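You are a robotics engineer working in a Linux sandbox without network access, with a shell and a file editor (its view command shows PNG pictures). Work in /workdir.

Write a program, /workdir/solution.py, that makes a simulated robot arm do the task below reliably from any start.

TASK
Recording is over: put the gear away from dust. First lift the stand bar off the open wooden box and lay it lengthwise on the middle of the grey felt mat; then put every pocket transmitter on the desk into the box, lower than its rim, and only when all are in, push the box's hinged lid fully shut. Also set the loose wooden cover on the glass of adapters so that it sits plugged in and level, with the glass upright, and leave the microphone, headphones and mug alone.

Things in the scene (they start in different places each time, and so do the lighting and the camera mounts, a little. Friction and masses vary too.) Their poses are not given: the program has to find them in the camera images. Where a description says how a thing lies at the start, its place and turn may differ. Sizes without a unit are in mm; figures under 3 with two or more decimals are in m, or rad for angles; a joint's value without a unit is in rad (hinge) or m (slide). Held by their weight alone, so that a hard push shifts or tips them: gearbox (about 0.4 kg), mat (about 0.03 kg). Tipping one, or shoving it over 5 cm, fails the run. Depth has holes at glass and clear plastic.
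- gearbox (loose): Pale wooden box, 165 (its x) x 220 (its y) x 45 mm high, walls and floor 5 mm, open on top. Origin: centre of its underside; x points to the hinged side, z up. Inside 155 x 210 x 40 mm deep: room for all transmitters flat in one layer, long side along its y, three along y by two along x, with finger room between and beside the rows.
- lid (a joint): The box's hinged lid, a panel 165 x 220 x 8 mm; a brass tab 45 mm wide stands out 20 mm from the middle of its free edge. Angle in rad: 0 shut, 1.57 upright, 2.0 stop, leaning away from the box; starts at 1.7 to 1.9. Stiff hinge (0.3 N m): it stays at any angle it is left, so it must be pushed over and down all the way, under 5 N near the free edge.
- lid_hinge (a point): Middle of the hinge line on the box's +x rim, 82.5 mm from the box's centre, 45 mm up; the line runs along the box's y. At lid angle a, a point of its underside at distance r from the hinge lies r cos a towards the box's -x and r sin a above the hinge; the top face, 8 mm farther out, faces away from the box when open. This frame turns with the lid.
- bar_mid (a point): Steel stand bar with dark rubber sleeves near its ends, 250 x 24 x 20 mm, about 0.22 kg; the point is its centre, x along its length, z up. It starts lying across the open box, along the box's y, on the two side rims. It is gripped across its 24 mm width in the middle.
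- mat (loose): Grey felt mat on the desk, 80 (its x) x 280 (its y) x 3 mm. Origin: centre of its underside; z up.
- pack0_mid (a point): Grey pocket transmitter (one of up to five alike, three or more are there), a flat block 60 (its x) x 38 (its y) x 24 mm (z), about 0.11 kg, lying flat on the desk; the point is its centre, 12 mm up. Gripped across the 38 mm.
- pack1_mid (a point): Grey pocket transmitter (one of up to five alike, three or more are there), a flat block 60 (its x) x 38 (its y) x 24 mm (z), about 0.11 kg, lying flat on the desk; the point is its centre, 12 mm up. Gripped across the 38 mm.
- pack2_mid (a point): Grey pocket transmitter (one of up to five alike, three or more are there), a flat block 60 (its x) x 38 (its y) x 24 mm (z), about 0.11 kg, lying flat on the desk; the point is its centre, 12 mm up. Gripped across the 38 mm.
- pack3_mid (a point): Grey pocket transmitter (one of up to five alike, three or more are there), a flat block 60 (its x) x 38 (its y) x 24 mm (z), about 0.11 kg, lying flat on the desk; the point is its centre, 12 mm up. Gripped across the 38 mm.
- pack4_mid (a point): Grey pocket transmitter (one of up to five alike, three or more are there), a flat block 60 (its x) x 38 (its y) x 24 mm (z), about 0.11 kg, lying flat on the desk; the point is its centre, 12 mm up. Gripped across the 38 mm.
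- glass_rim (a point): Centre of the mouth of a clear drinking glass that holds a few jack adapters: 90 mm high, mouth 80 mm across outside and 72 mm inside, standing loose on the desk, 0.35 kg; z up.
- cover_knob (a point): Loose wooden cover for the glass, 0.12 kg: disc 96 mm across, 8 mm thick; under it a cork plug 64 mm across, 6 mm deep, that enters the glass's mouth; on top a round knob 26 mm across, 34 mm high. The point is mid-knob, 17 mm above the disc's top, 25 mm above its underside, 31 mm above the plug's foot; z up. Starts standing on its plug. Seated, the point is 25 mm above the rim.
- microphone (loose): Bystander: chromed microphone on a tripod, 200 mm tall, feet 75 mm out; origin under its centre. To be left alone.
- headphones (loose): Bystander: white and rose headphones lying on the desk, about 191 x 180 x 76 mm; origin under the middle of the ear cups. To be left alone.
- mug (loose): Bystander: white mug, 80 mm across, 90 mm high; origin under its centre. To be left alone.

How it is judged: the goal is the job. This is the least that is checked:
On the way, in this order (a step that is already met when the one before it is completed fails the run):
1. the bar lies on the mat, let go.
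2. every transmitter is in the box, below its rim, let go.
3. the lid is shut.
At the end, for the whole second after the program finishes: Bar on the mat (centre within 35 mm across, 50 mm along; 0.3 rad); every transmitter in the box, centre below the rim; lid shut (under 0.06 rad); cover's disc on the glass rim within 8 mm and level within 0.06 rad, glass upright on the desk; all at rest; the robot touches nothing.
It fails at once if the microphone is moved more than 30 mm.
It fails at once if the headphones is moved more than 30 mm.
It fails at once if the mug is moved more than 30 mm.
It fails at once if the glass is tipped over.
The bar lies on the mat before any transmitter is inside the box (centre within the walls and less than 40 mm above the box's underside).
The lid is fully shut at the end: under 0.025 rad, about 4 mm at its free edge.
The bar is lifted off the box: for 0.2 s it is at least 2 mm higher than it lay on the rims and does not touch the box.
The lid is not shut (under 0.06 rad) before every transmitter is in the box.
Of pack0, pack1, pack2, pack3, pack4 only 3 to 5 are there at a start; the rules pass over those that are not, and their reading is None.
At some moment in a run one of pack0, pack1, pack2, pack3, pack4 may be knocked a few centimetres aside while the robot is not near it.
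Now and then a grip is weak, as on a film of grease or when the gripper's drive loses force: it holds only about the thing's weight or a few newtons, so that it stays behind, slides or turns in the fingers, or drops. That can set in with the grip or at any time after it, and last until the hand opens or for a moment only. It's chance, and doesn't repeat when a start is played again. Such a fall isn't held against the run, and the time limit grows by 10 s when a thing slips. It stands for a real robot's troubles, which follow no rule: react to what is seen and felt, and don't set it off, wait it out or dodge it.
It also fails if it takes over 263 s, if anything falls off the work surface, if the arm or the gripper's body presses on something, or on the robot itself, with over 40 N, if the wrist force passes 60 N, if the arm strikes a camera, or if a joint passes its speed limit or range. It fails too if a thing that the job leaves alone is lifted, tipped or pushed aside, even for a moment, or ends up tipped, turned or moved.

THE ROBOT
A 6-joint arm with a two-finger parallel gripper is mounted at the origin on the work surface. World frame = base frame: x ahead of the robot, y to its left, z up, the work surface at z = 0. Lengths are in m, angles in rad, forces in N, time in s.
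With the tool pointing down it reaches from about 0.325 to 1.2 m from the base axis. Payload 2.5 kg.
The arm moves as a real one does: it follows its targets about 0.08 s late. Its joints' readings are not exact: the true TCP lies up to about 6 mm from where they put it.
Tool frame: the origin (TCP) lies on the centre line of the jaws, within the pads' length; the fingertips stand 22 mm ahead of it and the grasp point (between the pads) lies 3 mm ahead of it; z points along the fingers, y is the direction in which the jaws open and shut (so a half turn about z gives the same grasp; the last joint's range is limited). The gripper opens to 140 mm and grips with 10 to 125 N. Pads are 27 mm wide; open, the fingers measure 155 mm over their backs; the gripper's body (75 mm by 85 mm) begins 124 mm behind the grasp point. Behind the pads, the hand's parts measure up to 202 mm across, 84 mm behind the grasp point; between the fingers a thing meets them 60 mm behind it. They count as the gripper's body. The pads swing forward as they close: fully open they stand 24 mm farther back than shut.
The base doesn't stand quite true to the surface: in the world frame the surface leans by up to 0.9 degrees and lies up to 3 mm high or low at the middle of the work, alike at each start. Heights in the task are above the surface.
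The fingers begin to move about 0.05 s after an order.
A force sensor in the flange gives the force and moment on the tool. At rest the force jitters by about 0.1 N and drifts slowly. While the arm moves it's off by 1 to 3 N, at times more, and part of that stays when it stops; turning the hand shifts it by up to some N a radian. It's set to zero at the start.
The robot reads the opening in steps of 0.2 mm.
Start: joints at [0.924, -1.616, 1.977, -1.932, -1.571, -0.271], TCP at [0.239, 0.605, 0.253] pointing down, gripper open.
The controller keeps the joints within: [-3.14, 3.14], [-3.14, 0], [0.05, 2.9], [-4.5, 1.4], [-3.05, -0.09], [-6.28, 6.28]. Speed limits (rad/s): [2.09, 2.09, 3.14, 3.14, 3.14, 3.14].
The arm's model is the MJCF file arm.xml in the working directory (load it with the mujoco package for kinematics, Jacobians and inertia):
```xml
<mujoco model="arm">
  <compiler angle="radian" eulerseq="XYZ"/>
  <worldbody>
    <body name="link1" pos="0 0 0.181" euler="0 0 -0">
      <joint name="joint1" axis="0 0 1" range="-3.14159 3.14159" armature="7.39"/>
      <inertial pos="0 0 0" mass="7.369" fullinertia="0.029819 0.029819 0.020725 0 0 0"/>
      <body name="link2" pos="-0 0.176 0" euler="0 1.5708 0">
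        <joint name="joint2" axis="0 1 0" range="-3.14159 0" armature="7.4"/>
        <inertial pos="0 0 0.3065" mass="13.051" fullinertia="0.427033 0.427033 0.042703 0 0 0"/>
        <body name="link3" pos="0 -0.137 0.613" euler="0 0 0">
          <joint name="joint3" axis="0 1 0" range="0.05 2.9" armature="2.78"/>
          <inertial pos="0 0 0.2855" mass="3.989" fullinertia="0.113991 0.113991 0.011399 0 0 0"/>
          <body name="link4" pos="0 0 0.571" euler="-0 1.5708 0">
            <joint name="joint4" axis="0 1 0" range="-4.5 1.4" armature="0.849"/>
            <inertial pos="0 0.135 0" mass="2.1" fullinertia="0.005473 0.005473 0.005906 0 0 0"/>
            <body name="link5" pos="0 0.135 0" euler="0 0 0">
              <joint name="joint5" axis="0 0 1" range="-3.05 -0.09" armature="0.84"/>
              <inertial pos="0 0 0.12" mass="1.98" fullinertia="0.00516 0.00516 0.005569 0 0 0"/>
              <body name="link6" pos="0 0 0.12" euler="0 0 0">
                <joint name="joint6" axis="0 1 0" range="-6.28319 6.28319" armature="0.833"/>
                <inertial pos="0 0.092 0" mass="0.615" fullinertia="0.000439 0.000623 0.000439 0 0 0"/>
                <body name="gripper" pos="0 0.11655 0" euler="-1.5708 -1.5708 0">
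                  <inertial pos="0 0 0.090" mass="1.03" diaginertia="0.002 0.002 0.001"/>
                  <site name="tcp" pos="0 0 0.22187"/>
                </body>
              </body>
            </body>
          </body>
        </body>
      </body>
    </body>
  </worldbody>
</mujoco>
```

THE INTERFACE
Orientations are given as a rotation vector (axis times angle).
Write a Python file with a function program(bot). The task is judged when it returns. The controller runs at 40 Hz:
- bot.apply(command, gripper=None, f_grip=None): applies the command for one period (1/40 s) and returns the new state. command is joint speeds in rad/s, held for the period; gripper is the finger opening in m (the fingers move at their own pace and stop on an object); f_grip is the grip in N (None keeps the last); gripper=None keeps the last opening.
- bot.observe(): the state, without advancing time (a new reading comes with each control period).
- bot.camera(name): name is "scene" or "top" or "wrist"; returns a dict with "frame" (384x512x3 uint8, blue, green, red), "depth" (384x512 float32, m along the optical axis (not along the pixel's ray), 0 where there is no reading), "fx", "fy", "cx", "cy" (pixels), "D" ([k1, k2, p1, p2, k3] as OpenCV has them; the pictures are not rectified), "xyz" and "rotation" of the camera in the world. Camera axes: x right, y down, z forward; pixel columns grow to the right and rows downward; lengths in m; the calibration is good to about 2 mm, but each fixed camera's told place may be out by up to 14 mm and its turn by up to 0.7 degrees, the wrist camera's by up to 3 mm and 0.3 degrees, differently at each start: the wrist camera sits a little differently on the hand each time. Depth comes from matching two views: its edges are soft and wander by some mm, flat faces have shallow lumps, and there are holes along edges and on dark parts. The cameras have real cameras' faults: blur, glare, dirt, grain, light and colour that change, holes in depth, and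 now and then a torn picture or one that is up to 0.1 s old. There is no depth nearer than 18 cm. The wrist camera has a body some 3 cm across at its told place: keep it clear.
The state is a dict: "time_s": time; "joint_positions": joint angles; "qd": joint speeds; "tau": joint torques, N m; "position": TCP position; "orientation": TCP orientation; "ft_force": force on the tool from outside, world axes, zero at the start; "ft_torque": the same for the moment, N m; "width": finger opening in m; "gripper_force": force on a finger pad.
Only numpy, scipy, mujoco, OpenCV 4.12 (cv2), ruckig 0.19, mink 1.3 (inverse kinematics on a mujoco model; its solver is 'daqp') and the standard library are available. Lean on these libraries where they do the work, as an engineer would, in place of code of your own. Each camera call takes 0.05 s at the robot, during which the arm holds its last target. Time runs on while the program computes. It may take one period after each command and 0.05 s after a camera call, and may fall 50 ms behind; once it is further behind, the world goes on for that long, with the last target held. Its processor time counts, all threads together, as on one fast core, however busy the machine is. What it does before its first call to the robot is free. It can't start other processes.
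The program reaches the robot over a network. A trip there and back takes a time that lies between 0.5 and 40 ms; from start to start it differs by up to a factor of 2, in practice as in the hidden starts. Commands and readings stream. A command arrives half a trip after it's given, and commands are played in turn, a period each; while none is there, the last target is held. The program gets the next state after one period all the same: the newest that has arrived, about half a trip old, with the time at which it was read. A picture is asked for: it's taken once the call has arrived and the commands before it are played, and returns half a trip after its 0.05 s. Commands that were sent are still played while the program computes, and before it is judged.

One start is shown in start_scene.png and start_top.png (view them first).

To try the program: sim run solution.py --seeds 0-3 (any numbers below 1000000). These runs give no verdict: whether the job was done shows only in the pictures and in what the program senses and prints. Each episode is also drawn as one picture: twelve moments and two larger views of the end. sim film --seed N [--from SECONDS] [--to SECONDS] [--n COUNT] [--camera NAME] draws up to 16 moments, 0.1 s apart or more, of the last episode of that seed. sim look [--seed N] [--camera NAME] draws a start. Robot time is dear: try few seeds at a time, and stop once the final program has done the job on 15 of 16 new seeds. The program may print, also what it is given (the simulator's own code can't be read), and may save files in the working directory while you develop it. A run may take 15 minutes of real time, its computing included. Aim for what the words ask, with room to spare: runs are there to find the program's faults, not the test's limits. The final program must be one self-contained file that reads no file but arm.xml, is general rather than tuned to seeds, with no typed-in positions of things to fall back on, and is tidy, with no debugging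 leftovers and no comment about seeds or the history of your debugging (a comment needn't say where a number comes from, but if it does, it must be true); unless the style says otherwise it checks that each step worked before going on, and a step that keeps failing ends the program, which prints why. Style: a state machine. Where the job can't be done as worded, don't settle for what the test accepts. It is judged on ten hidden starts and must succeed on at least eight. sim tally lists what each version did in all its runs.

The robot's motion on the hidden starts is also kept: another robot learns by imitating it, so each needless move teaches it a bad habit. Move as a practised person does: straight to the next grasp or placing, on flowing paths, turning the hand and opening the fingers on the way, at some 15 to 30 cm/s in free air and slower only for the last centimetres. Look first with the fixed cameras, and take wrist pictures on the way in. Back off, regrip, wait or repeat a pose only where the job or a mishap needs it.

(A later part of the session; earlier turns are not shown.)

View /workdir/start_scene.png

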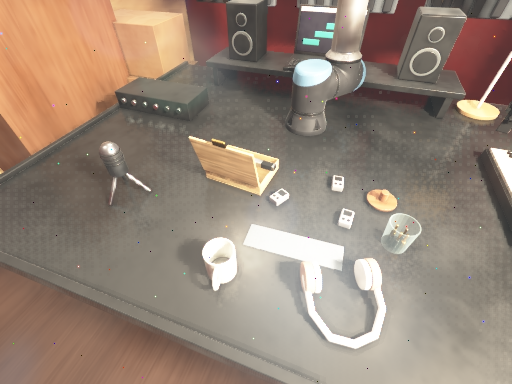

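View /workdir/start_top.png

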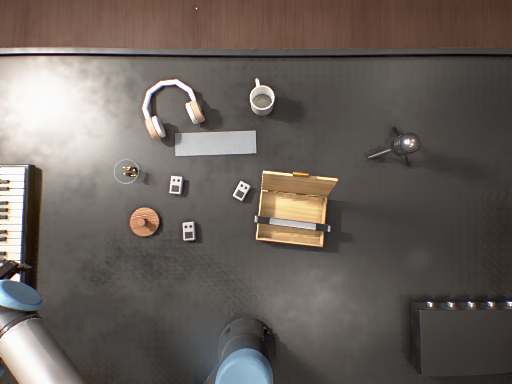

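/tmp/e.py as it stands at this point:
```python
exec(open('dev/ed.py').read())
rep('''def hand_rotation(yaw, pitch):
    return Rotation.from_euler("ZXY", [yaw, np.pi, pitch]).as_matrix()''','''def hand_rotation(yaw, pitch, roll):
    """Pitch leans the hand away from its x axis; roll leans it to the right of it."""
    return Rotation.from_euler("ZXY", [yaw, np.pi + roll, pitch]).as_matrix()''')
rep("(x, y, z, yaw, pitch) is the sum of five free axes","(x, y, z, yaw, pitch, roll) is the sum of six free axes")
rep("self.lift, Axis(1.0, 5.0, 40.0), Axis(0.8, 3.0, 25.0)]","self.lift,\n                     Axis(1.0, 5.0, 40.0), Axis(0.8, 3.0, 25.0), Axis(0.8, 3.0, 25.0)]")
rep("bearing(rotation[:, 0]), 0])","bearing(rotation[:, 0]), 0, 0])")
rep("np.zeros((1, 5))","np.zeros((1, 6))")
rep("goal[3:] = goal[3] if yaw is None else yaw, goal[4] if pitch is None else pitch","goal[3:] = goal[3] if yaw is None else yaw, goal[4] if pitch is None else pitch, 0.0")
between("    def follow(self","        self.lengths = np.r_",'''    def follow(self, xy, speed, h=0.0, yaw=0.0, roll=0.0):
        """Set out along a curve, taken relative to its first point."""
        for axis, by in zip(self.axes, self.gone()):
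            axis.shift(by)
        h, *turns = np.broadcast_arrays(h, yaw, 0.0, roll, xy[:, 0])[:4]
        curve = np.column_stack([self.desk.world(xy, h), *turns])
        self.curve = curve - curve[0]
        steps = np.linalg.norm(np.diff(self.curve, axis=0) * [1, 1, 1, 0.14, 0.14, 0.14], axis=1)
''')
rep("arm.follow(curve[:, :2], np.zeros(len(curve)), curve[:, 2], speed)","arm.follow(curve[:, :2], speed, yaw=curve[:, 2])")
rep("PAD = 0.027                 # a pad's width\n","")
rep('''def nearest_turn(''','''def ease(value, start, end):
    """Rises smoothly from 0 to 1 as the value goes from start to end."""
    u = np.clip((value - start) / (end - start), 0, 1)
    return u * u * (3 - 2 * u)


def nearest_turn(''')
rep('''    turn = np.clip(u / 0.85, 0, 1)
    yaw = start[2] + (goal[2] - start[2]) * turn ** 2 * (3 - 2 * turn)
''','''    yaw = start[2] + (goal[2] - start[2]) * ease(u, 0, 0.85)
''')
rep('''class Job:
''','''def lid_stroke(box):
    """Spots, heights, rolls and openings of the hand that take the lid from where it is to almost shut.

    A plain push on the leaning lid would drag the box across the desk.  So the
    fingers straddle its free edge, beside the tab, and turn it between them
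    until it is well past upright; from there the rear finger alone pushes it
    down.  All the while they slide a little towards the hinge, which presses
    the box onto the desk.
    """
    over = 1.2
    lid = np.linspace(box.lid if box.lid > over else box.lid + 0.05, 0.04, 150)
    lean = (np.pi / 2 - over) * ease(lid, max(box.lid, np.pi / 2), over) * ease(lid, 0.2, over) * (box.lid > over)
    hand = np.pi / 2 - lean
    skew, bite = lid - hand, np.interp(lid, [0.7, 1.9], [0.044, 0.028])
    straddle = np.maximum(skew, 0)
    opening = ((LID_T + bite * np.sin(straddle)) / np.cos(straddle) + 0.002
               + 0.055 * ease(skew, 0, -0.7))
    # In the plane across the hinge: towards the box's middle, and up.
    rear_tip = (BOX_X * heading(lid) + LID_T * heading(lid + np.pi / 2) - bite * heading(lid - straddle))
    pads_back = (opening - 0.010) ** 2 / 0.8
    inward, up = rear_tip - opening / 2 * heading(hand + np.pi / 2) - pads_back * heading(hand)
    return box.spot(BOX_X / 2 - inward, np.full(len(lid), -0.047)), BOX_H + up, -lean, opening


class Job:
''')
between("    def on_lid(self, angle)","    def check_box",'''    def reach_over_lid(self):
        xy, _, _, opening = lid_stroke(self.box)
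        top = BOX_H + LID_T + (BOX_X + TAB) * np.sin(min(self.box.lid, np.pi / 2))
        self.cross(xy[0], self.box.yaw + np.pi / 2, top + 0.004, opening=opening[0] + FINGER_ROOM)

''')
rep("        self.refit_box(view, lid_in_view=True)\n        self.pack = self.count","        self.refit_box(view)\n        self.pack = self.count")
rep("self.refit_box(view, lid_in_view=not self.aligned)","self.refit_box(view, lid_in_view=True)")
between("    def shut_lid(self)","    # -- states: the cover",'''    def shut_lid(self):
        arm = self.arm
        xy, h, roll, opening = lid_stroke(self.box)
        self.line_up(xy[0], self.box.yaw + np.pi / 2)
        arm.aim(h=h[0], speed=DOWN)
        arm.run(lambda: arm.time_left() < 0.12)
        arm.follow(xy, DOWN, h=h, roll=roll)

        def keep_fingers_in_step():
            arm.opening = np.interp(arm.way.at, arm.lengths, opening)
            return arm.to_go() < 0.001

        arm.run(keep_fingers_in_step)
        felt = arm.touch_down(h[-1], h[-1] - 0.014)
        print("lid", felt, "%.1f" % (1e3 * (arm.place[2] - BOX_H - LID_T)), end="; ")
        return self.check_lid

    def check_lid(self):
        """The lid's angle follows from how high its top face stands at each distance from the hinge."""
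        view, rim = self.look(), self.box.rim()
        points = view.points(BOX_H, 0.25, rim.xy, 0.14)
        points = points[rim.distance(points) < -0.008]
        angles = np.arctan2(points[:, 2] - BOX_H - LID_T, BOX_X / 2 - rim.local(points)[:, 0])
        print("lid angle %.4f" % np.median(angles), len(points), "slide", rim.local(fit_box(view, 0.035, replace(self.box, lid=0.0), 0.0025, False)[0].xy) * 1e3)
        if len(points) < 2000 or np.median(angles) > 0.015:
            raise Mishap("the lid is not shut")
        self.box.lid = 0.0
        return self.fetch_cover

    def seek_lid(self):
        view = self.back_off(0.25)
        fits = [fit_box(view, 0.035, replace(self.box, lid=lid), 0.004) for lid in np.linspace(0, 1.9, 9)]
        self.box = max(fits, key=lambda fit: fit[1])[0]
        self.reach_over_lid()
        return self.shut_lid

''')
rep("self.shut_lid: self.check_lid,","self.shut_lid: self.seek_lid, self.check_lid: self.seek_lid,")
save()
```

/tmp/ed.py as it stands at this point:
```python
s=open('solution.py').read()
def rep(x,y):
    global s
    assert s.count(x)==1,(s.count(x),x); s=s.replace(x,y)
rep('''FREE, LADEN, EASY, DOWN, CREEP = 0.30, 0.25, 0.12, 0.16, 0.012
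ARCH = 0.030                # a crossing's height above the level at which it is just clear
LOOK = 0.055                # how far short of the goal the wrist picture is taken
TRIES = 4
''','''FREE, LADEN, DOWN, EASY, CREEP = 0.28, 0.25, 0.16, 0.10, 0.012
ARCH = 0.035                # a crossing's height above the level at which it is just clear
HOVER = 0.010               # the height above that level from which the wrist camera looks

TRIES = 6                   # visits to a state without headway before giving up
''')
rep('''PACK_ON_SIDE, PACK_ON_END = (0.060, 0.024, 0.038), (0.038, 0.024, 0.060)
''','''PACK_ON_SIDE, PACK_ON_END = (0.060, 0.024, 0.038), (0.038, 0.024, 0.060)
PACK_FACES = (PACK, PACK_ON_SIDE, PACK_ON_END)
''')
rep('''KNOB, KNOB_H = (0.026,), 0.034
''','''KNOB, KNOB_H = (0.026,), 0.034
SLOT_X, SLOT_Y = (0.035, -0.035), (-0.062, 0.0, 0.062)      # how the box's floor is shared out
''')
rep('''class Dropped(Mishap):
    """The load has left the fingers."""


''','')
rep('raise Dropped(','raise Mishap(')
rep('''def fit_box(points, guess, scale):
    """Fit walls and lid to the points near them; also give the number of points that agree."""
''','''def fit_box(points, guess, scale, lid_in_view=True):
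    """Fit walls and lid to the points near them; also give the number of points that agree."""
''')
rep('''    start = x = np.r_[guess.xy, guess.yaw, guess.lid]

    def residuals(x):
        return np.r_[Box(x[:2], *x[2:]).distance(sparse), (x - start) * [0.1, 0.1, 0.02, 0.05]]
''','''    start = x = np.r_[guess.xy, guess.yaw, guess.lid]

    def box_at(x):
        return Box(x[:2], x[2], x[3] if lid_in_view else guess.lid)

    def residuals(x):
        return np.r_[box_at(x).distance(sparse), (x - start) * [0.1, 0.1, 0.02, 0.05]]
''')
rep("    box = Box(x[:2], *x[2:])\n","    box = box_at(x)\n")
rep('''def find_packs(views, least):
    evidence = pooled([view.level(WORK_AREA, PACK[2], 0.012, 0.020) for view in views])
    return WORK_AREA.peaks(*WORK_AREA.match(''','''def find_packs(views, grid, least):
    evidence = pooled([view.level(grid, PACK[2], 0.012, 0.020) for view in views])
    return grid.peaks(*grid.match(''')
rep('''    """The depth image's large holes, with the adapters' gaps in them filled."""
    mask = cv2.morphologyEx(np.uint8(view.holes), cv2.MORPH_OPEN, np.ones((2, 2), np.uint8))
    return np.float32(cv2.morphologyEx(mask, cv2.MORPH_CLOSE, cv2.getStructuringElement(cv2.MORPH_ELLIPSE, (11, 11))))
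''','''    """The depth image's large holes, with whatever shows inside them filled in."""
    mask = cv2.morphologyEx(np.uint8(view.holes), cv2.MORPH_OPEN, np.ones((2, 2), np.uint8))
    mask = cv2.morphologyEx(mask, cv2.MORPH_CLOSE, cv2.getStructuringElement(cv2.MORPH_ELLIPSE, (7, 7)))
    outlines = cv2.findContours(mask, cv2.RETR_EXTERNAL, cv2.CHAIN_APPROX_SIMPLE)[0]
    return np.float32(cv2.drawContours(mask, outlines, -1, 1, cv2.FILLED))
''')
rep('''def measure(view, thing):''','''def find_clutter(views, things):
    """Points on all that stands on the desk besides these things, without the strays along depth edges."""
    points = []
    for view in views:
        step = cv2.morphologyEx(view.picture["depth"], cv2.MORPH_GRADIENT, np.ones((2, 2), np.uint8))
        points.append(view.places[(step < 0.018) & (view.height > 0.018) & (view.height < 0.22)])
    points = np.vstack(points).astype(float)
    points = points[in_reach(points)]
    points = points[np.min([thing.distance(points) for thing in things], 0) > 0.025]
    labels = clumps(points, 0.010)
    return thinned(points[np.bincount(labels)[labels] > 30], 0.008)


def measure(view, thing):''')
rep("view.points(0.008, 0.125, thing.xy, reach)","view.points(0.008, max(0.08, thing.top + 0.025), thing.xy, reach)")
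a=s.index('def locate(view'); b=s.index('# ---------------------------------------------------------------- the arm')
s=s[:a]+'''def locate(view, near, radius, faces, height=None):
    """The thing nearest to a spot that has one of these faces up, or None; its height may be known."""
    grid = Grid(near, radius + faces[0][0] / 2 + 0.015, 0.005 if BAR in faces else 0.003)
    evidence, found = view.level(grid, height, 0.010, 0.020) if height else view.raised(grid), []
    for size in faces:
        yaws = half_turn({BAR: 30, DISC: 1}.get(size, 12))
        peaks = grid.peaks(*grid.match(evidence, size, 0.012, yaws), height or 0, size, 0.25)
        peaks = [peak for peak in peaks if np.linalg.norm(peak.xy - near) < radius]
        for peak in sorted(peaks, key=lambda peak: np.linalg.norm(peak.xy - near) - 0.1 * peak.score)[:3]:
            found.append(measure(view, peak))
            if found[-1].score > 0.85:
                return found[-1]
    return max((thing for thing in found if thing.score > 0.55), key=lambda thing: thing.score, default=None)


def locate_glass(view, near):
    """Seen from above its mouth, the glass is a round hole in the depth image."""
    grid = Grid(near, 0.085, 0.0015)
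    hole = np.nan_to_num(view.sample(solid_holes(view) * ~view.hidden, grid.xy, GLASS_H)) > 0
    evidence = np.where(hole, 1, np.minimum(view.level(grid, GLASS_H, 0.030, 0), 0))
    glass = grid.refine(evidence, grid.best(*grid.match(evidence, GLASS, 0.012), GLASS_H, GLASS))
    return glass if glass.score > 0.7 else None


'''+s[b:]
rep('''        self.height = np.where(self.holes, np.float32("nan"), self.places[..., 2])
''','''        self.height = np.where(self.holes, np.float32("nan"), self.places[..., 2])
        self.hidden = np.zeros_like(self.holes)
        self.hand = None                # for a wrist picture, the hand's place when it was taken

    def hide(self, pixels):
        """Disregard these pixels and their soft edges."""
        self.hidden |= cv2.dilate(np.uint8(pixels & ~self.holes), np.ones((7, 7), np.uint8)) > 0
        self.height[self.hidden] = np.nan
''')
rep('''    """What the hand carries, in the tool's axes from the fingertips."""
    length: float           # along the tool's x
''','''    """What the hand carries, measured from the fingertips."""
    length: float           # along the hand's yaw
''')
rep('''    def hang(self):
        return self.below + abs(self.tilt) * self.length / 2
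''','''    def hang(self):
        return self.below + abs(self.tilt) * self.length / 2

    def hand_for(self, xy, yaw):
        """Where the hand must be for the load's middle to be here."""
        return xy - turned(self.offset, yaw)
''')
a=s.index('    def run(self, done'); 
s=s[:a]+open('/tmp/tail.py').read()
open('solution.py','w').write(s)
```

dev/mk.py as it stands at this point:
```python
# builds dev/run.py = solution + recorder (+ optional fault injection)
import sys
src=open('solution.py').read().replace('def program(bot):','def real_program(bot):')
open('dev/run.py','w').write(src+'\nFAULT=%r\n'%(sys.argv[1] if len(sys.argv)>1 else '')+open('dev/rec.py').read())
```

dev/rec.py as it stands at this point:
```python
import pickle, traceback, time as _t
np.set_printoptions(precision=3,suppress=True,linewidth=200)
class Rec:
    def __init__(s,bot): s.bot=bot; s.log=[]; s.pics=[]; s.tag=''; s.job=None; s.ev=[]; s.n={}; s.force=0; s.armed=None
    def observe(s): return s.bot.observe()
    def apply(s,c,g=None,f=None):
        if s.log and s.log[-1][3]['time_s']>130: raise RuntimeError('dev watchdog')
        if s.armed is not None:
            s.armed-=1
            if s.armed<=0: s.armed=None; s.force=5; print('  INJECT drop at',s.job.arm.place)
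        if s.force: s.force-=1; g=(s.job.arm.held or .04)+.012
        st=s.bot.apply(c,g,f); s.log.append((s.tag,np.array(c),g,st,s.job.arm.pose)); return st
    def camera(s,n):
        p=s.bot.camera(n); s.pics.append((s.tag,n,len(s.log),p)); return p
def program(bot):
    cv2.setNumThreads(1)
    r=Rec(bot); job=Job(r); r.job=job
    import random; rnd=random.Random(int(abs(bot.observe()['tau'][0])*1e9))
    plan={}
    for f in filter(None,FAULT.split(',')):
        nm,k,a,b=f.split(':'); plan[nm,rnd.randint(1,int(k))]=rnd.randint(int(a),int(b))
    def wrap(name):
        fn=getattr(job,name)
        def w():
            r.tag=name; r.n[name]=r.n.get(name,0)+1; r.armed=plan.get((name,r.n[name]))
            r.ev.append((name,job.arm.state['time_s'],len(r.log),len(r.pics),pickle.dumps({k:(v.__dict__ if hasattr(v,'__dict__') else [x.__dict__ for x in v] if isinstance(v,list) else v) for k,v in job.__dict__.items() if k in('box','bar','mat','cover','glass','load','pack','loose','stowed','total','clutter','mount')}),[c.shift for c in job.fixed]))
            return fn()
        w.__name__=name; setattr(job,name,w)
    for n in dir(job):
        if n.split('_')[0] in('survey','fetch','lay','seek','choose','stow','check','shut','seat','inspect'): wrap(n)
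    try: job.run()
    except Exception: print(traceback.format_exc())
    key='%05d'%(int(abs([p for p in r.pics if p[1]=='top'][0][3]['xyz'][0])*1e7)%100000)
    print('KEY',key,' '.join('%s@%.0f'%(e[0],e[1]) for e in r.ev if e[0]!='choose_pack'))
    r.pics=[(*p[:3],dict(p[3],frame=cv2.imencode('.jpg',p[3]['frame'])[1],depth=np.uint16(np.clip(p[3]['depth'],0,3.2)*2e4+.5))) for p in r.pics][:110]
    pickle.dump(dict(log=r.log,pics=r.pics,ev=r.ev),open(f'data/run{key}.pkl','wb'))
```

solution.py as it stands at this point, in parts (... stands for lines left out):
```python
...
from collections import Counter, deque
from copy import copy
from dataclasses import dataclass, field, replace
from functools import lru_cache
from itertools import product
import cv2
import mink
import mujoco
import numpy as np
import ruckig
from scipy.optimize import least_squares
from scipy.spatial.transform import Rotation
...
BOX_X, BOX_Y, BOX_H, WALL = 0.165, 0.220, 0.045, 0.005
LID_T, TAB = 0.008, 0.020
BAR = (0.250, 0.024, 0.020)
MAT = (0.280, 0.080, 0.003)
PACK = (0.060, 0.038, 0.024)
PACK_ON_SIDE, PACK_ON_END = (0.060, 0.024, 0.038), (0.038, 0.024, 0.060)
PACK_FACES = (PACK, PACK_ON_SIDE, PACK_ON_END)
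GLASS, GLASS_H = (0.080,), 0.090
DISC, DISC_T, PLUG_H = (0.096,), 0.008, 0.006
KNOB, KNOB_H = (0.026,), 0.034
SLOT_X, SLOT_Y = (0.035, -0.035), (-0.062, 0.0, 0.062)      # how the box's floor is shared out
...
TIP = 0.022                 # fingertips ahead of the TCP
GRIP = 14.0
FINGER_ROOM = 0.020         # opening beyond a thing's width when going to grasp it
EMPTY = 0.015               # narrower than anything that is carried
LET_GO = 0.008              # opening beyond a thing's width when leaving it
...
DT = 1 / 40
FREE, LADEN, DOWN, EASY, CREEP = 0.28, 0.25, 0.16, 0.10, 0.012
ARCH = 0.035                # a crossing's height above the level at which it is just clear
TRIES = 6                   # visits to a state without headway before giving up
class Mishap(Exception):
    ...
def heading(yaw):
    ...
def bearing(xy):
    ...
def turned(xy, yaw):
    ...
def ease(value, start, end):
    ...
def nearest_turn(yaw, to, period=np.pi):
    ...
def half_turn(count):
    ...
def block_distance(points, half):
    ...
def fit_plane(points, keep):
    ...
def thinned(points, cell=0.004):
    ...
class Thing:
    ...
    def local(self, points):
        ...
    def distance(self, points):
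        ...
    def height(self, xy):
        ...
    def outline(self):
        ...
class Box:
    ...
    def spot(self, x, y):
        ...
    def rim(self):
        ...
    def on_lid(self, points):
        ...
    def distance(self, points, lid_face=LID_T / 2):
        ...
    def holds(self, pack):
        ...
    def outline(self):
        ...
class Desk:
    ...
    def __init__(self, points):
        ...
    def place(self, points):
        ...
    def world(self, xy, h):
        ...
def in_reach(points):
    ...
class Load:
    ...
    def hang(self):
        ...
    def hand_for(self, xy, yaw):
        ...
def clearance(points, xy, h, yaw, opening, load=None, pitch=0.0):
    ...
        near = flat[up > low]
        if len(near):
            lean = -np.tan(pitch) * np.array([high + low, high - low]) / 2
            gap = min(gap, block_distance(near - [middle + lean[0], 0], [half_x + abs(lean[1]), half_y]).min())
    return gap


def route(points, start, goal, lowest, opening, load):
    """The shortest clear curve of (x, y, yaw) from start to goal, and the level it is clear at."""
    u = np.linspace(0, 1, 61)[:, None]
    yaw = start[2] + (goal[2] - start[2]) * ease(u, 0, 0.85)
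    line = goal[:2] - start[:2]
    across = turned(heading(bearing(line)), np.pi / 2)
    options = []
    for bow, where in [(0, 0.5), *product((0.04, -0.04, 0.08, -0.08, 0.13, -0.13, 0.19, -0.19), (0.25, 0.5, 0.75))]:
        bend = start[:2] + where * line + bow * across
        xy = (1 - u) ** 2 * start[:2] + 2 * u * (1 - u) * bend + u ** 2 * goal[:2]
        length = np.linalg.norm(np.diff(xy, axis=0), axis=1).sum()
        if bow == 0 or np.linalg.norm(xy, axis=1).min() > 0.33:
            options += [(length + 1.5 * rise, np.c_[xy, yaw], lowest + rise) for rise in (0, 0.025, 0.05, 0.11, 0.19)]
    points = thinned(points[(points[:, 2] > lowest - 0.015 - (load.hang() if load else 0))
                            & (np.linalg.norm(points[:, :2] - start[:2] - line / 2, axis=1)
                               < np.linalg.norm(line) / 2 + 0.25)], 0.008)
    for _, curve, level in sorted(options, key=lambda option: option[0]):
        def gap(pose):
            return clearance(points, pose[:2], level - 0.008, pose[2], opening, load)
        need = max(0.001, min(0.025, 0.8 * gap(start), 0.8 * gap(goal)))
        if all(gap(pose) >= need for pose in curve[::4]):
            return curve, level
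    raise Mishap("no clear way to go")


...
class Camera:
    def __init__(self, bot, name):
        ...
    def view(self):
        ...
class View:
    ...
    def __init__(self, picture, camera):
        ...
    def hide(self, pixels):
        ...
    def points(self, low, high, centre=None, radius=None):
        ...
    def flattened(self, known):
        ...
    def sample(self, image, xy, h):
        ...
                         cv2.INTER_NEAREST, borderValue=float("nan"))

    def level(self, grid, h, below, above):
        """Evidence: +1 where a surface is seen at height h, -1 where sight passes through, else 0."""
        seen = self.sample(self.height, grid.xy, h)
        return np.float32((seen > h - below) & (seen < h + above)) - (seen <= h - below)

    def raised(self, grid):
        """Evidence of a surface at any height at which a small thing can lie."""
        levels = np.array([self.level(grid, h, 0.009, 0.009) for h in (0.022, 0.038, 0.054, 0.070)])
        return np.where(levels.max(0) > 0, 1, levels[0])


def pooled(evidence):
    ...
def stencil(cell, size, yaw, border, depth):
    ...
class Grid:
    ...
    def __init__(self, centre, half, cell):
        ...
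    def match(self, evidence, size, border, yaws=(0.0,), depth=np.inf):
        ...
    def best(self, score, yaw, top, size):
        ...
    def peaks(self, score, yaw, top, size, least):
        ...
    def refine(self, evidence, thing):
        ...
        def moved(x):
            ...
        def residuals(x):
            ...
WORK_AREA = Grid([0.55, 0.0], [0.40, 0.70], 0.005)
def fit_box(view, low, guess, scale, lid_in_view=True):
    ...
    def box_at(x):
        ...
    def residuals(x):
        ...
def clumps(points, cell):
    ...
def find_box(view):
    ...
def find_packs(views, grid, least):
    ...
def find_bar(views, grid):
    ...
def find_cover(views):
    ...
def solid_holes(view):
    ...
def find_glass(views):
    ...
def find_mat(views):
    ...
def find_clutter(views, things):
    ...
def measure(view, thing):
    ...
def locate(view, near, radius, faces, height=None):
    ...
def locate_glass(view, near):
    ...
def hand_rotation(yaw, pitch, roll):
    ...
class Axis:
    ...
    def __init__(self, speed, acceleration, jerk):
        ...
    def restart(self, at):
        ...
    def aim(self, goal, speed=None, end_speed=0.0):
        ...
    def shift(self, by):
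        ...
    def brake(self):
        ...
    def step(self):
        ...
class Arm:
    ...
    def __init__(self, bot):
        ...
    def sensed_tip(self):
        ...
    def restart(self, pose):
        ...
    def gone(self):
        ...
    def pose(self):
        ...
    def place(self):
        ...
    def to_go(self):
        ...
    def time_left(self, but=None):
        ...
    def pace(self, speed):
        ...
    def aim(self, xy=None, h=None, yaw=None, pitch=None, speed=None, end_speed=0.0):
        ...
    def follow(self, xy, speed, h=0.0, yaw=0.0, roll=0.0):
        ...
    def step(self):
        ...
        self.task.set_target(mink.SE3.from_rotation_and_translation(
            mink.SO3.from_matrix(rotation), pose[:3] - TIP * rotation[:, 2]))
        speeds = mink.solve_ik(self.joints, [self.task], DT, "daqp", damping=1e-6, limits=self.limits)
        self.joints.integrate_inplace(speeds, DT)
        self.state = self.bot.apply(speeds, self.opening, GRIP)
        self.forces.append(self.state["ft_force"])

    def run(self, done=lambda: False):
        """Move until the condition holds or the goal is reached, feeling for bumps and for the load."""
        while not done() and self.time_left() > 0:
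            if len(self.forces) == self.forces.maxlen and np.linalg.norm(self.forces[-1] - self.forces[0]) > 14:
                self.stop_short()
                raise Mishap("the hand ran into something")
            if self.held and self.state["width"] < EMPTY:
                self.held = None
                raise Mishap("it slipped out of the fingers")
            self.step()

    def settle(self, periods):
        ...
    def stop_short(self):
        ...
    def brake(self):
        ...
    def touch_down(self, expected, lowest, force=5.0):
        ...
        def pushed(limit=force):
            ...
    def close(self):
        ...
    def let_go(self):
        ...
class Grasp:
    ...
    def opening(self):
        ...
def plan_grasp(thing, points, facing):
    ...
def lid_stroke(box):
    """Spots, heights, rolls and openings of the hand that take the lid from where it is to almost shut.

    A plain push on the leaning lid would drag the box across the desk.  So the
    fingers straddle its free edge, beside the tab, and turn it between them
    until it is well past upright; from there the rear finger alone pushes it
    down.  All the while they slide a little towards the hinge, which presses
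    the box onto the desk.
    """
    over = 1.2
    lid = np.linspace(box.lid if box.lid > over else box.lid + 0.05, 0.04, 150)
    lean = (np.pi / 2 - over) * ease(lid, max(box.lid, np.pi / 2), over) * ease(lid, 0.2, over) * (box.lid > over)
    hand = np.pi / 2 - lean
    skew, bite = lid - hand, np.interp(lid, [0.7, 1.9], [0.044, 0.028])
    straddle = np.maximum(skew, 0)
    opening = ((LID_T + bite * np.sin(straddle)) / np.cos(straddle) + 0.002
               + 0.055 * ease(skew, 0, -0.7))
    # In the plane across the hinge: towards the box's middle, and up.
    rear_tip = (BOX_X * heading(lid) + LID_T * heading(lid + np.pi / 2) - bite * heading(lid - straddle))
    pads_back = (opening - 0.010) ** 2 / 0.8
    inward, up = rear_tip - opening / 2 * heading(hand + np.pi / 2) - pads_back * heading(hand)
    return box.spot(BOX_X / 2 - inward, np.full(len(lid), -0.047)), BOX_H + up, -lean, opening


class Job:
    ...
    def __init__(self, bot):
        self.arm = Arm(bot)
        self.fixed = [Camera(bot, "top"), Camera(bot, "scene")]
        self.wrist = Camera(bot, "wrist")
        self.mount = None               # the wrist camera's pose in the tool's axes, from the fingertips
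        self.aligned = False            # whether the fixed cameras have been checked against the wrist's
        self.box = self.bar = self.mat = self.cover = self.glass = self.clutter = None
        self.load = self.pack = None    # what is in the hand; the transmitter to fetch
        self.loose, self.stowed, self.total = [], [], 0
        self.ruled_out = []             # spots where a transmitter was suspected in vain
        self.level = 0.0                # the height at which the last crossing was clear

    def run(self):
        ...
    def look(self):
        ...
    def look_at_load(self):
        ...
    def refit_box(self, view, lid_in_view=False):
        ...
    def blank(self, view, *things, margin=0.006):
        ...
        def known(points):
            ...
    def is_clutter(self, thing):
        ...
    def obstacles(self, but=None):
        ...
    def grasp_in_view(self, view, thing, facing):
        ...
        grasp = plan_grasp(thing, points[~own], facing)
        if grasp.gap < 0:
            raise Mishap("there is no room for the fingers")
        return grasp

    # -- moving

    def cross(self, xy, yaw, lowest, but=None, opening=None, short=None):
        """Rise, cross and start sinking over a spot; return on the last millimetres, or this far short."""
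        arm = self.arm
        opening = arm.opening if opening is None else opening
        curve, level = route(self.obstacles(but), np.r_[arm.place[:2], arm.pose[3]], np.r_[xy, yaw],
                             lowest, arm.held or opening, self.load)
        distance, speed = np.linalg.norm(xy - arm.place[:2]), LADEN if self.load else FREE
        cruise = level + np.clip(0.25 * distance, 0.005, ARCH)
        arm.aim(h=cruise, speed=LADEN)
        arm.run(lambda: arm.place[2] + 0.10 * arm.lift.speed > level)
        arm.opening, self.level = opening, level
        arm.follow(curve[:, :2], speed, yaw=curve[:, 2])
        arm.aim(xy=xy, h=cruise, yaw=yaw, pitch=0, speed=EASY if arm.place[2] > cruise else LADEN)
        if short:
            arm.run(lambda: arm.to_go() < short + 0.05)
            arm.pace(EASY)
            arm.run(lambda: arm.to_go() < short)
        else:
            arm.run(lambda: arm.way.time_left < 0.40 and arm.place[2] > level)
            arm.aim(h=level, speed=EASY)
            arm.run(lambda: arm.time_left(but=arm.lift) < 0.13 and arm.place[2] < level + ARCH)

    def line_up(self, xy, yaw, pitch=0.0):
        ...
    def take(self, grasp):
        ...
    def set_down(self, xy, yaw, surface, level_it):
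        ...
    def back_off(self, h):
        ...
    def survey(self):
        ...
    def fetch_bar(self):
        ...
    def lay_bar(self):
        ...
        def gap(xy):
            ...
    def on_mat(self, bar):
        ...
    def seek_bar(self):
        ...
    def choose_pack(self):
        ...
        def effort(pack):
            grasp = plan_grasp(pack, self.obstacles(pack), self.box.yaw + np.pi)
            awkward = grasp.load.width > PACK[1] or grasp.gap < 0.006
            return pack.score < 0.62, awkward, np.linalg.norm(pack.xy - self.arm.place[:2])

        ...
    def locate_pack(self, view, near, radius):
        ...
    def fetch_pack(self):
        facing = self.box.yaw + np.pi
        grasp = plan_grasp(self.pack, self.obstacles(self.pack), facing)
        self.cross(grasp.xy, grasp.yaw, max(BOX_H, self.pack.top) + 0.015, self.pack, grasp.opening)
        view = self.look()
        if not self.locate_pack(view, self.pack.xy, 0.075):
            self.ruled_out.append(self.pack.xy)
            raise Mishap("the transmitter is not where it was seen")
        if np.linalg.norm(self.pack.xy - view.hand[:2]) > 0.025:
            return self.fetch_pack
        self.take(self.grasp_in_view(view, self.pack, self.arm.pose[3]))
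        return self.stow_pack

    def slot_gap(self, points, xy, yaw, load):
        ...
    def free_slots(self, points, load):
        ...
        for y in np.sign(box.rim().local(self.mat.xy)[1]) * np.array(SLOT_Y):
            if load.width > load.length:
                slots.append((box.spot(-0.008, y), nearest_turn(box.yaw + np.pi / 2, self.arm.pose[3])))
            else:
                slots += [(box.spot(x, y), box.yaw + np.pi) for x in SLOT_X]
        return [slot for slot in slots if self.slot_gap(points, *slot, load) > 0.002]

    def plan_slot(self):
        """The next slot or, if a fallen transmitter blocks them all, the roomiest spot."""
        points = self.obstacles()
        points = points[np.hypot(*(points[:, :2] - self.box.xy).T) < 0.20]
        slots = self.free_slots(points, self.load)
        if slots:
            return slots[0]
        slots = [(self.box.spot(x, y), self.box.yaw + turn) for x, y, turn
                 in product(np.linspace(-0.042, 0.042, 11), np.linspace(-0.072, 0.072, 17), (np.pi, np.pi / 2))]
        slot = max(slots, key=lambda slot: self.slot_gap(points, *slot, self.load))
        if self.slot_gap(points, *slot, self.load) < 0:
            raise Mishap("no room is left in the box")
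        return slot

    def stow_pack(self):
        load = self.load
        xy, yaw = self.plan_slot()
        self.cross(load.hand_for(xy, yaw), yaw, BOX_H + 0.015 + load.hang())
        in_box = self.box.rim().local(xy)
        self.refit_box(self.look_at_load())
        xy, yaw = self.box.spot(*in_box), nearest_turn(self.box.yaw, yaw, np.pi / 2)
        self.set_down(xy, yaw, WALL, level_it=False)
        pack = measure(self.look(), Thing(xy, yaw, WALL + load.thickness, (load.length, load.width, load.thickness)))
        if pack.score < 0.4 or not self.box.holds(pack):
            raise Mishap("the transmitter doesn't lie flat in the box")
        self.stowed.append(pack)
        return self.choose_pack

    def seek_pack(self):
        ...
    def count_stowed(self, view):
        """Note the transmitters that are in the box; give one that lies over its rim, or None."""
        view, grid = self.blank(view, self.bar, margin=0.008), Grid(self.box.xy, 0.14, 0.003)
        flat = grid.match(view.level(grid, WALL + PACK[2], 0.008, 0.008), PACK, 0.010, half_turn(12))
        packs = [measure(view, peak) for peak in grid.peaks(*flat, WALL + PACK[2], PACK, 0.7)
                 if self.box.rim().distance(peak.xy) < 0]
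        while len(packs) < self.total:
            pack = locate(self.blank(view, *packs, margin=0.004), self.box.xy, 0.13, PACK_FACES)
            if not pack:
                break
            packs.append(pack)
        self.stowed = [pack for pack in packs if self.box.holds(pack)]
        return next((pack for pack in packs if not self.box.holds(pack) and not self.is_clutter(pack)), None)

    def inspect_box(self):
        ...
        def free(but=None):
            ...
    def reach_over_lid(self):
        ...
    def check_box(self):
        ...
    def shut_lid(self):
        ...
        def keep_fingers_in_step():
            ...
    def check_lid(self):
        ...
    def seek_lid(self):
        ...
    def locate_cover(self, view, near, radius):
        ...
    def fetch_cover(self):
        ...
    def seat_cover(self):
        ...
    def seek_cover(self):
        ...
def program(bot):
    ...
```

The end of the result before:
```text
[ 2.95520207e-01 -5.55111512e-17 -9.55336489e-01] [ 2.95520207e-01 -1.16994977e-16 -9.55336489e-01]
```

```bash
cd /workdir; sim run dev/exp2.py --seeds 1,3; sim film --seed 3 --from 7.5 --to 10.5 --n 12
```

```text
seed 1: stopped at 6.87 s: the program stopped with an error, or used up its computing time (6.87 s, 0.52 s of it while the program computed)
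  peaks (forces smoothed over 0.04 s; joint_speed as a share of its limit): {'wrist_N': 18.16, 'joint_speed': 0.33}
  printed:
    Traceback (most recent call last):
      File "/workdir/dev/exp2.py", line 1299, in program
        a.run(k); print(np.array(F)[::3].T.round(1))
        ~~~~~^^^
      File "/workdir/dev/exp2.py", line 684, in run
        raise Mishap("the hand ran into something")
    program.Mishap: the hand ran into something
    Box(xy=array([ 0.5  , -0.114]), yaw=np.float64(0.17949162383332562), lid=np.float64(1.8685510768861187))
    Box(xy=array([ 0.5  , -0.117]), yaw=np.float64(0.18372211891446646), lid=np.float64(1.8685510768861187))
seed 3: stopped at 7.29 s: the program stopped with an error, or used up its computing time (7.29 s, 0.46 s of it while the program computed)
  peaks (forces smoothed over 0.04 s; joint_speed as a share of its limit): {'wrist_N': 18.31, 'joint_speed': 0.33}
  printed:
    Traceback (most recent call last):
      File "/workdir/dev/exp2.py", line 1299, in program
        a.run(k); print(np.array(F)[::3].T.round(1))
        ~~~~~^^^
      File "/workdir/dev/exp2.py", line 684, in run
        raise Mishap("the hand ran into something")
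    program.Mishap: the hand ran into something
    Box(xy=array([ 0.557, -0.196]), yaw=np.float64(0.03297823630301671), lid=np.float64(1.8874712894490233))
    Box(xy=array([ 0.556, -0.198]), yaw=np.float64(0.03673454492106128), lid=np.float64(1.8874712894490233))
seed 1 drawn, picture: /workdir/pics/film_31_1.png
seed 3 drawn, picture: /workdir/pics/film_31_3.png
2 run
picture: /workdir/pics/part_3_3.png
```

```bash
cd /workdir; (sed 's/self.forces\[0\]) > 14/self.forces[0]) > 32/' solution.py; sed 's/    a.run(k); print/    try: a.run(k)\n    except Mishap: print("bump")\n    print/; s/\[::3\]/[::2]/' dev/exp2_tail.py) > dev/exp2.py; sim run dev/exp2.py --seeds 3; sim film --seed 3 --from 6.3 --to 9 --n 12 --camera wrist
```

```text
seed 3: ran (9.71 s, 0.68 s of it while the program computed)
  peaks (forces smoothed over 0.04 s; joint_speed as a share of its limit): {'wrist_N': 36.89, 'joint_speed': 0.33}
  printed:
    Box(xy=array([ 0.557, -0.196]), yaw=np.float64(0.032481895337727294), lid=np.float64(1.8883992368292413))
    Box(xy=array([ 0.556, -0.197]), yaw=np.float64(0.03484704912235141), lid=np.float64(1.8883992368292413))
    bump
    [[ 0.   0.3 -0.   5.2  3.6  3.6  3.8  2.5  1.6  3.   4.5  6.1  6.5]
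     [ 0.  -0.8 -0.3 -0.5 -1.5 -0.9 -0.9 -0.  -0.2 -0.5  1.9  4.2  6.8]
     [ 0.   0.2  0.2  2.7 -0.  -0.7 -0.2 -1.2 -0.2  7.4 16.1 24.8 35.8]
     [39.6 39.6 31.8 20.8 19.5 19.  18.3 17.5 17.1 16.6 16.5 16.5 16.5]
     [19.7 19.7 19.5 19.1 18.5 17.7 17.  16.4 16.  15.7 15.5 15.2 15. ]
     [ 0.   0.   0.   2.3  0.9  0.8  0.8  2.7  8.7 12.1 14.  15.5 17.8]]
    Box(xy=array([ 0.543, -0.201]), yaw=np.float64(0.02369004156077774), lid=np.float64(1.687429497067815)) slide [-0.013 -0.003]
seed 3 drawn, picture: /workdir/pics/film_32_3.png
1 run
picture: /workdir/pics/part_4_3.png
```

```bash
cd /workdir; cat > /tmp/e.py <<'E'
exec(open('dev/ed.py').read())
rep("np.interp(lid, [0.7, 1.9], [0.044, 0.028])","np.interp(lid, [0.7, 1.2, 1.66, 1.96], [0.044, 0.037, 0.034, 0.038])")
rep("/ np.cos(straddle) + 0.002\n","/ np.cos(straddle) + 0.002 + 0.002 * ease(lid, 1.75, 1.5)\n")
rep('''    down.  All the while they slide a little towards the hinge, which presses
    the box onto the desk.
''','''    down.  While the lid leans back they slide a little away from the hinge, so
    as not to wedge it; later towards it, which presses the box onto the desk.
''')
rep("over = 1.2","over = 1.25")
save()
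E
python /tmp/e.py; (sed 's/self.forces\[0\]) > 14/self.forces[0]) > 32/' solution.py; sed 's/    a.run(k); print/    try: a.run(k)\n    except Mishap: print("bump")\n    print/' dev/exp2_tail.py) > dev/exp2.py; sim run dev/exp2.py --seeds 1,3
```

```text
seed 1: ran (10.57 s, 0.8 s of it while the program computed)
  peaks (forces smoothed over 0.04 s; joint_speed as a share of its limit): {'wrist_N': 17.1, 'joint_speed': 0.33}
  printed:
    Box(xy=array([ 0.5  , -0.115]), yaw=np.float64(0.18104632867657386), lid=np.float64(1.867197323888944))
    Box(xy=array([ 0.5  , -0.117]), yaw=np.float64(0.18275941429698334), lid=np.float64(1.867197323888944))
    [[ 0.  -0.5  2.9  3.1  2.9  1.6  1.3  0.8 -0.2  0.1 -3.7 -4.3 -1.4 -1.  -0.1 -0.5 -1.1 -1.1 -0.  -0.8 -0.4]
     [ 0.  -0.5 -0.6  0.7  0.1  0.5  0.4  1.   0.5  3.7  3.2  1.8 -1.3 -0.2 -0.6 -0.6  0.  -0.4  0.   0.3 -0.1]
     [ 0.  -0.1  3.3 -1.4 -1.1 -0.2  0.7  1.8  7.5 17.1 20.6 18.8  6.4  5.5  7.7  7.4  7.1  6.   6.2  5.   4.7]
     [41.7 39.3 22.8 21.  19.5 18.  17.1 17.  17.  16.8 16.  14.3 12.4 15.6 21.8 29.9 38.8 48.  56.3 61.8 64. ]
     [21.6 21.5 20.8 19.2 17.4 16.7 16.9 17.  16.4 15.5 13.7 12.3 16.2 22.9 31.1 40.2 49.4 57.3 62.3 64.2 64.6]
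     [ 0.   0.   0.9  0.8  1.2  9.2  7.3  3.7  6.1  6.9  8.2  7.8  1.   1.   2.1  1.9  1.7  1.6  1.8  1.4  1. ]]
    Box(xy=array([ 0.48 , -0.117]), yaw=np.float64(0.15883221925844526), lid=np.float64(0.8931142047749607)) slide [-0.019  0.004]
seed 3: ran (10.86 s, 0.63 s of it while the program computed)
  peaks (forces smoothed over 0.04 s; joint_speed as a share of its limit): {'wrist_N': 18.38, 'joint_speed': 0.32}
  printed:
    Box(xy=array([ 0.557, -0.195]), yaw=np.float64(0.03290523741446745), lid=np.float64(1.8856763934494722))
    Box(xy=array([ 0.556, -0.197]), yaw=np.float64(0.03587957573493879), lid=np.float64(1.8856763934494722))
    [[ 0.   0.3  5.7  2.9  4.5  1.6  1.1  2.6  2.3  2.1 -0.  -2.2 -2.1  0.7  1.7  2.   0.9 -0.1  0.2  0.7  0.6]
     [ 0.  -0.3 -0.4 -0.3 -0.2  0.6  0.8  0.4  0.6  4.4  3.7  2.6 -0.   0.1  0.3 -0.1 -0.   0.1  0.2 -0.1  0.5]
     [ 0.   0.3  3.4 -0.8 -1.1 -0.4 -0.4  0.3  3.6 15.1 18.3 19.9 11.9  4.2  6.2  5.3  4.7  4.2  5.4  4.2  3.6]
     [42.5 40.2 23.7 21.8 20.2 18.6 17.5 17.3 17.3 17.1 16.3 14.8 12.4 14.6 20.5 28.2 37.  46.2 54.8 60.6 63.3]
     [22.5 22.4 21.6 20.  18.1 17.1 17.1 17.2 16.8 15.8 14.2 12.1 15.1 21.4 29.4 38.4 47.6 55.8 61.2 63.4 64. ]
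     [ 0.   0.   1.8  0.6  0.8  9.5  8.8  4.1  5.4  6.7  8.6  9.4  5.1  1.1  2.1  1.9  1.7  1.7  1.8  1.5  1.1]]
    Box(xy=array([ 0.539, -0.197]), yaw=np.float64(0.013403623858885137), lid=np.float64(0.9084996832539053)) slide [-0.018  0.001]
seed 1 drawn, picture: /workdir/pics/film_34_1.png
seed 3 drawn, picture: /workdir/pics/film_34_3.png
2 run
```

```bash
cd /workdir; cat > /tmp/e.py <<'E'
exec(open('dev/ed.py').read())
rep('''+ 0.002 + 0.002 * ease(lid, 1.75, 1.5)
               + 0.055 * ease(skew, 0, -0.7))''','''+ 0.0008 + 0.003 * ease(lid, 1.6, 1.35)
               + 0.068 * ease(skew, 0, -0.9))''')
rep("def run(self, done=lambda: False):","def run(self, done=lambda: False, bump=14.0):")
rep("self.forces[0]) > 14:","self.forces[0]) > bump:")
rep("arm.run(keep_fingers_in_step)","arm.run(keep_fingers_in_step, bump=35.0)")
rep("0.28, 0.25, 0.16, 0.10, 0.012","0.28, 0.25, 0.16, 0.12, 0.012")
between("def route(","    points = thinned(points[(points[:, 2] > lowest",'''def route(points, start, goal, lowest, opening, load, entry):
    """The shortest clear curve of (x, y, yaw) from start to goal, and the level it is clear at.

    If an entry point is given, a curve that comes in from there is preferred.
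    """
    u = np.linspace(0, 1, 61)[:, None]
    yaw = start[2] + (goal[2] - start[2]) * ease(u, 0, 0.85)
    line = goal[:2] - start[:2]
    across = heading(bearing(line) + np.pi / 2)
    bends = [(0.0, start[:2] + line / 2)] + ([] if entry is None else [(-0.05, entry)])
    bends += [(0.0, start[:2] + where * line + side * bow * across)
              for bow, side, where in product((0.04, 0.08, 0.13, 0.19), (1, -1), (0.25, 0.5, 0.75))]
    options = []
    for cost, bend in bends:
        xy = (1 - u) ** 2 * start[:2] + 2 * u * (1 - u) * bend + u ** 2 * goal[:2]
        cost += np.linalg.norm(np.diff(xy, axis=0), axis=1).sum()
        radius = np.linalg.norm(xy, axis=1)
        if radius.min() > min(0.34, radius[0] - 0.005, radius[-1] - 0.005):
            options += [(cost + 1.5 * rise, np.c_[xy, yaw], lowest + rise) for rise in (0, 0.025, 0.05, 0.11, 0.19)]
''')
rep("opening=None, short=None):","opening=None, short=None, entry=None):")
rep("arm.held or opening, self.load)","arm.held or opening, self.load, entry)")
rep("arm.to_go() < short + 0.05)","arm.to_go() < short + 0.045)")
rep("self.obstacles(pack), self.box.yaw + np.pi)","self.obstacles(pack), self.box.yaw + FACING)")
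rep('''        facing = self.box.yaw + np.pi
        grasp = plan_grasp(self.pack, self.obstacles(self.pack), facing)''','''        grasp = plan_grasp(self.pack, self.obstacles(self.pack), self.box.yaw + FACING)''')
rep('''
TRIES = 6''','''FACING = 2.7                # a yaw from the box's that keeps the wrist camera away from the lid

TRIES = 6''')
rep('''    def plan_slot(self):''','''    def plan_slot(self, *also):''')
rep('''        points = self.obstacles()
        points = points[np.hypot(*(points[:, :2] - self.box.xy)''','''        points = np.vstack([self.obstacles(), *self.blocked, *also])
        points = points[np.hypot(*(points[:, :2] - self.box.xy)''')
rep('''        self.level = 0.0 ''','''        self.blocked = []               # outlines of spots in the box where something unseen was felt
        self.level = 0.0 ''')
between("    def stow_pack(self)","        pack = measure(self.look(), Thing(xy, yaw, WALL",'''    def track_stowed(self, view):
        """Find again a transmitter that has been knocked about in the box."""
        for i, pack in enumerate(self.stowed):
            if view.share_clear(pack, margin=-0.004) > 0.1:
                others = self.stowed[:i] + self.stowed[i + 1:]
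                self.stowed[i] = locate(self.blank(view, *others), pack.xy, 0.07, PACK_FACES) or pack

    def stow_pack(self):
        """Come in from the box's side, so that the slot can be seen before the hand hides it."""
        arm, load = self.arm, self.load
        xy, yaw = self.plan_slot()
        aside = turned(arm.place[:2] - xy, -self.box.yaw) * [0, 1]
        entry = xy + turned(0.6 * aside, self.box.yaw) if abs(aside[1]) > 0.12 else None
        self.cross(load.hand_for(xy, yaw), yaw, BOX_H + 0.015 + load.hang(), short=0.09, entry=entry)
        view = self.look_at_load()
        self.refit_box(view)
        self.track_stowed(view)
        seen = view.points(WALL + 0.015, BOX_H + 0.010, self.box.xy, 0.14)
        xy, yaw = self.plan_slot(thinned(seen[self.box.rim().distance(seen) < -0.011]))
        needed = Thing(xy, yaw, WALL + PACK[2], (load.length, load.width + 0.016))
        print("clear %.2f" % view.share_clear(needed), self.box.rim().local(xy) * 1e3, end="; ")
        if view.share_clear(needed) < 0.8:
            self.line_up(load.hand_for(xy, yaw), yaw)
            if arm.touch_down(needed.top + load.hang(), needed.top - 0.002):
                self.blocked.append(replace(needed, size=(0.02, 0.02)).outline())
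                raise Mishap("something lies in the slot")
        self.set_down(xy, yaw, WALL, level_it=False)
''')
rep('''    def raised(self, grid):''','''    def share_clear(self, thing, margin=0.0):
        """The share of this top face through which the camera sees."""
        grid = Grid(thing.xy, 0.045, 0.003)
        return np.mean(self.level(grid, thing.top, 0.008, 0)[thing.distance(grid.xy) < margin] < 0)

    def raised(self, grid):''')
rep('''        self.stowed = [pack for pack in packs if self.box.holds(pack)]
''','''        self.stowed, self.blocked = [pack for pack in packs if self.box.holds(pack)], []
''')
save()
r=open('dev/rec.py').read()
r=r.replace("        st=s.bot.apply(c,g,f);","        if s.log and np.linalg.norm(s.log[-1][3]['ft_force']-s.log[max(-20,-len(s.log))][3]['ft_force'])>30: print('  HIGH FORCE',s.tag,s.log[-1][3]['time_s'],s.log[-1][3]['ft_force'])\n        st=s.bot.apply(c,g,f);")
open('dev/rec.py','w').write(r)
E
python /tmp/e.py; python dev/mk.py; sim run dev/run.py --seeds 1,3,7,8 | grep -v drawn
```

```text
seed 1: ran (48.28 s, 1.77 s of it while the program computed)
  peaks (forces smoothed over 0.04 s; joint_speed as a share of its limit): {'wrist_N': 16.92, 'joint_speed': 0.63}
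  printed:
    take w23.2 g16 gap27 room20; load s1.00 b5.0 t-0.00 [-1.239  0.   ]; down True 0.4
    take w37.5 g14 gap19 room20; 13.4 s, stow_pack: it slipped out of the fingers
    take w37.3 g15 gap30 room20; load s1.00 b4.8 t-0.01 [-0.353  0.   ]; clear 1.00 [-35. -62.]; down True 0.0
    take w37.5 g14 gap95 room20; load s1.00 b4.9 t-0.00 [-0.15  0.  ]; clear 0.98 [ 35. -62.]; down True 0.0
    take w59.3 g14 gap35 room20; load s0.99 b4.8 t0.01 [0.422 0.   ]; clear 1.00 [-8. -0.]; down True 0.1
    lid True -5.5; lid angle 0.0073 17909 slide [-14.209   5.97 ]
    take w25.0 g16 gap0 room20; load s0.97 b19.7 t0.00 [-0.094  2.135]; down True 0.1
    cover s0.95 top98.6 [-0.    -0.001] [0.081 0.268]
    Done: bar on the mat, 3 transmitters in the box, lid shut, cover on the glass.
    KEY 16968 survey@0 fetch_bar@0 lay_bar@6 fetch_pack@10 stow_pack@13 seek_pack@14 fetch_pack@14 stow_pack@15 fetch_pack@18 stow_pack@21 fetch_pack@25 stow_pack@29 check_box@32 shut_lid@35 check_lid@39 fetch_cover@39 seat_cover@43 seek_cover@46
seed 3: ran (46.48 s, 1.29 s of it while the program computed)
  peaks (forces smoothed over 0.04 s; joint_speed as a share of its limit): {'wrist_N': 13.44, 'joint_speed': 0.59}
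  printed:
    take w23.0 g17 gap83 room20; load s0.99 b4.7 t0.00 [-0.907 -0.   ]; down True 0.4
    take w37.3 g15 gap14 room20; load s1.00 b4.6 t-0.00 [0.368 0.   ]; clear 1.00 [ 35. -62.]; down True 0.1
    take w37.3 g15 gap25 room20; load s1.00 b4.7 t-0.00 [-0.005  0.   ]; clear 1.00 [-35. -62.]; down True 0.1
    take w59.3 g15 gap19 room20; load s0.99 b4.6 t0.01 [0.455 0.   ]; clear 0.00 [-8. 62.]; down True 0.4
    lid True -6.4; lid angle 0.0072 17820 slide [-12.696   5.54 ]
    take w25.0 g15 gap0 room20; load s0.98 b19.6 t0.00 [0.158 0.022]; down True 0.6
    cover s0.94 top98.6 [0.    0.002] [0.007 0.019]
    Done: bar on the mat, 3 transmitters in the box, lid shut, cover on the glass.
    KEY 23587 survey@0 fetch_bar@0 lay_bar@6 fetch_pack@9 stow_pack@12 fetch_pack@16 stow_pack@19 fetch_pack@22 stow_pack@26 check_box@31 shut_lid@34 check_lid@37 fetch_cover@37 seat_cover@41 seek_cover@44
seed 7: ran (50.86 s, 1.19 s of it while the program computed)
  peaks (forces smoothed over 0.04 s; joint_speed as a share of its limit): {'wrist_N': 12.74, 'joint_speed': 0.56}
  printed:
    take w23.0 g17 gap23 room20; load s0.99 b5.4 t0.00 [-0.88  0.  ]; down True -0.6
    take w37.3 g15 gap18 room20; load s1.00 b5.4 t-0.00 [1.045 0.   ]; clear 1.00 [ 35. -62.]; down True -0.7
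    take w37.3 g15 gap34 room20; load s0.98 b5.3 t-0.00 [0.667 0.   ]; clear 0.96 [-35. -62.]; down True -0.5
    take w37.3 g15 gap16 room20; load s0.99 b5.2 t-0.00 [ 1.24 -0.  ]; clear 1.00 [-35.   0.]; down True -0.4
    take w37.3 g15 gap25 room20; load s0.99 b5.4 t-0.00 [0.863 0.   ]; clear 0.93 [-35.  62.]; down True -0.2
    lid True -9.1; lid angle 0.0025 18115 slide [-11.99    6.144]
    take w25.0 g15 gap0 room20; load s0.96 b20.3 t0.00 [0.543 0.522]; down True 0.0
    cover s0.94 top97.9 [-0.001 -0.001] [ 0.095 -0.426]
    Done: bar on the mat, 4 transmitters in the box, lid shut, cover on the glass.
    KEY 63554 survey@0 fetch_bar@0 lay_bar@5 fetch_pack@8 stow_pack@12 fetch_pack@16 stow_pack@19 fetch_pack@22 stow_pack@25 fetch_pack@29 fetch_pack@31 stow_pack@32 check_box@36 shut_lid@39 check_lid@42 fetch_cover@42 seat_cover@46 seek_cover@49
seed 8: ran (49.17 s, 1.27 s of it while the program computed)
  peaks (forces smoothed over 0.04 s; joint_speed as a share of its limit): {'wrist_N': 14.66, 'joint_speed': 0.63}
  printed:
    take w23.0 g17 gap33 room20; load s0.98 b5.2 t-0.00 [-1.836  0.   ]; down True -0.3
    take w37.3 g14 gap41 room20; load s1.00 b5.1 t-0.00 [0.839 0.   ]; clear 1.00 [-35. -62.]; down True -0.1
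    take w37.3 g14 gap28 room20; load s0.99 b5.3 t-0.01 [0.51 0.  ]; clear 1.00 [ 35. -62.]; down False -4.3
    take w37.3 g15 gap50 room20; load s1.00 b5.2 t0.00 [ 0.279 -0.   ]; clear 1.00 [35. -0.]; down True 0.2
    lid True -7.2; lid angle 0.0047 18182 slide [-10.047   5.88 ]
    take w25.0 g15 gap0 room20; load s0.95 b20.1 t-0.00 [0.532 0.518]; down True -0.2
    cover s0.94 top98.3 [-0.    -0.003] [-0.079 -0.132]
    Done: bar on the mat, 3 transmitters in the box, lid shut, cover on the glass.
    KEY 76487 survey@0 fetch_bar@0 lay_bar@6 fetch_pack@11 stow_pack@14 fetch_pack@18 stow_pack@22 fetch_pack@26 stow_pack@30 check_box@34 shut_lid@36 check_lid@40 fetch_cover@40 seat_cover@44 seek_cover@47
4 run
```

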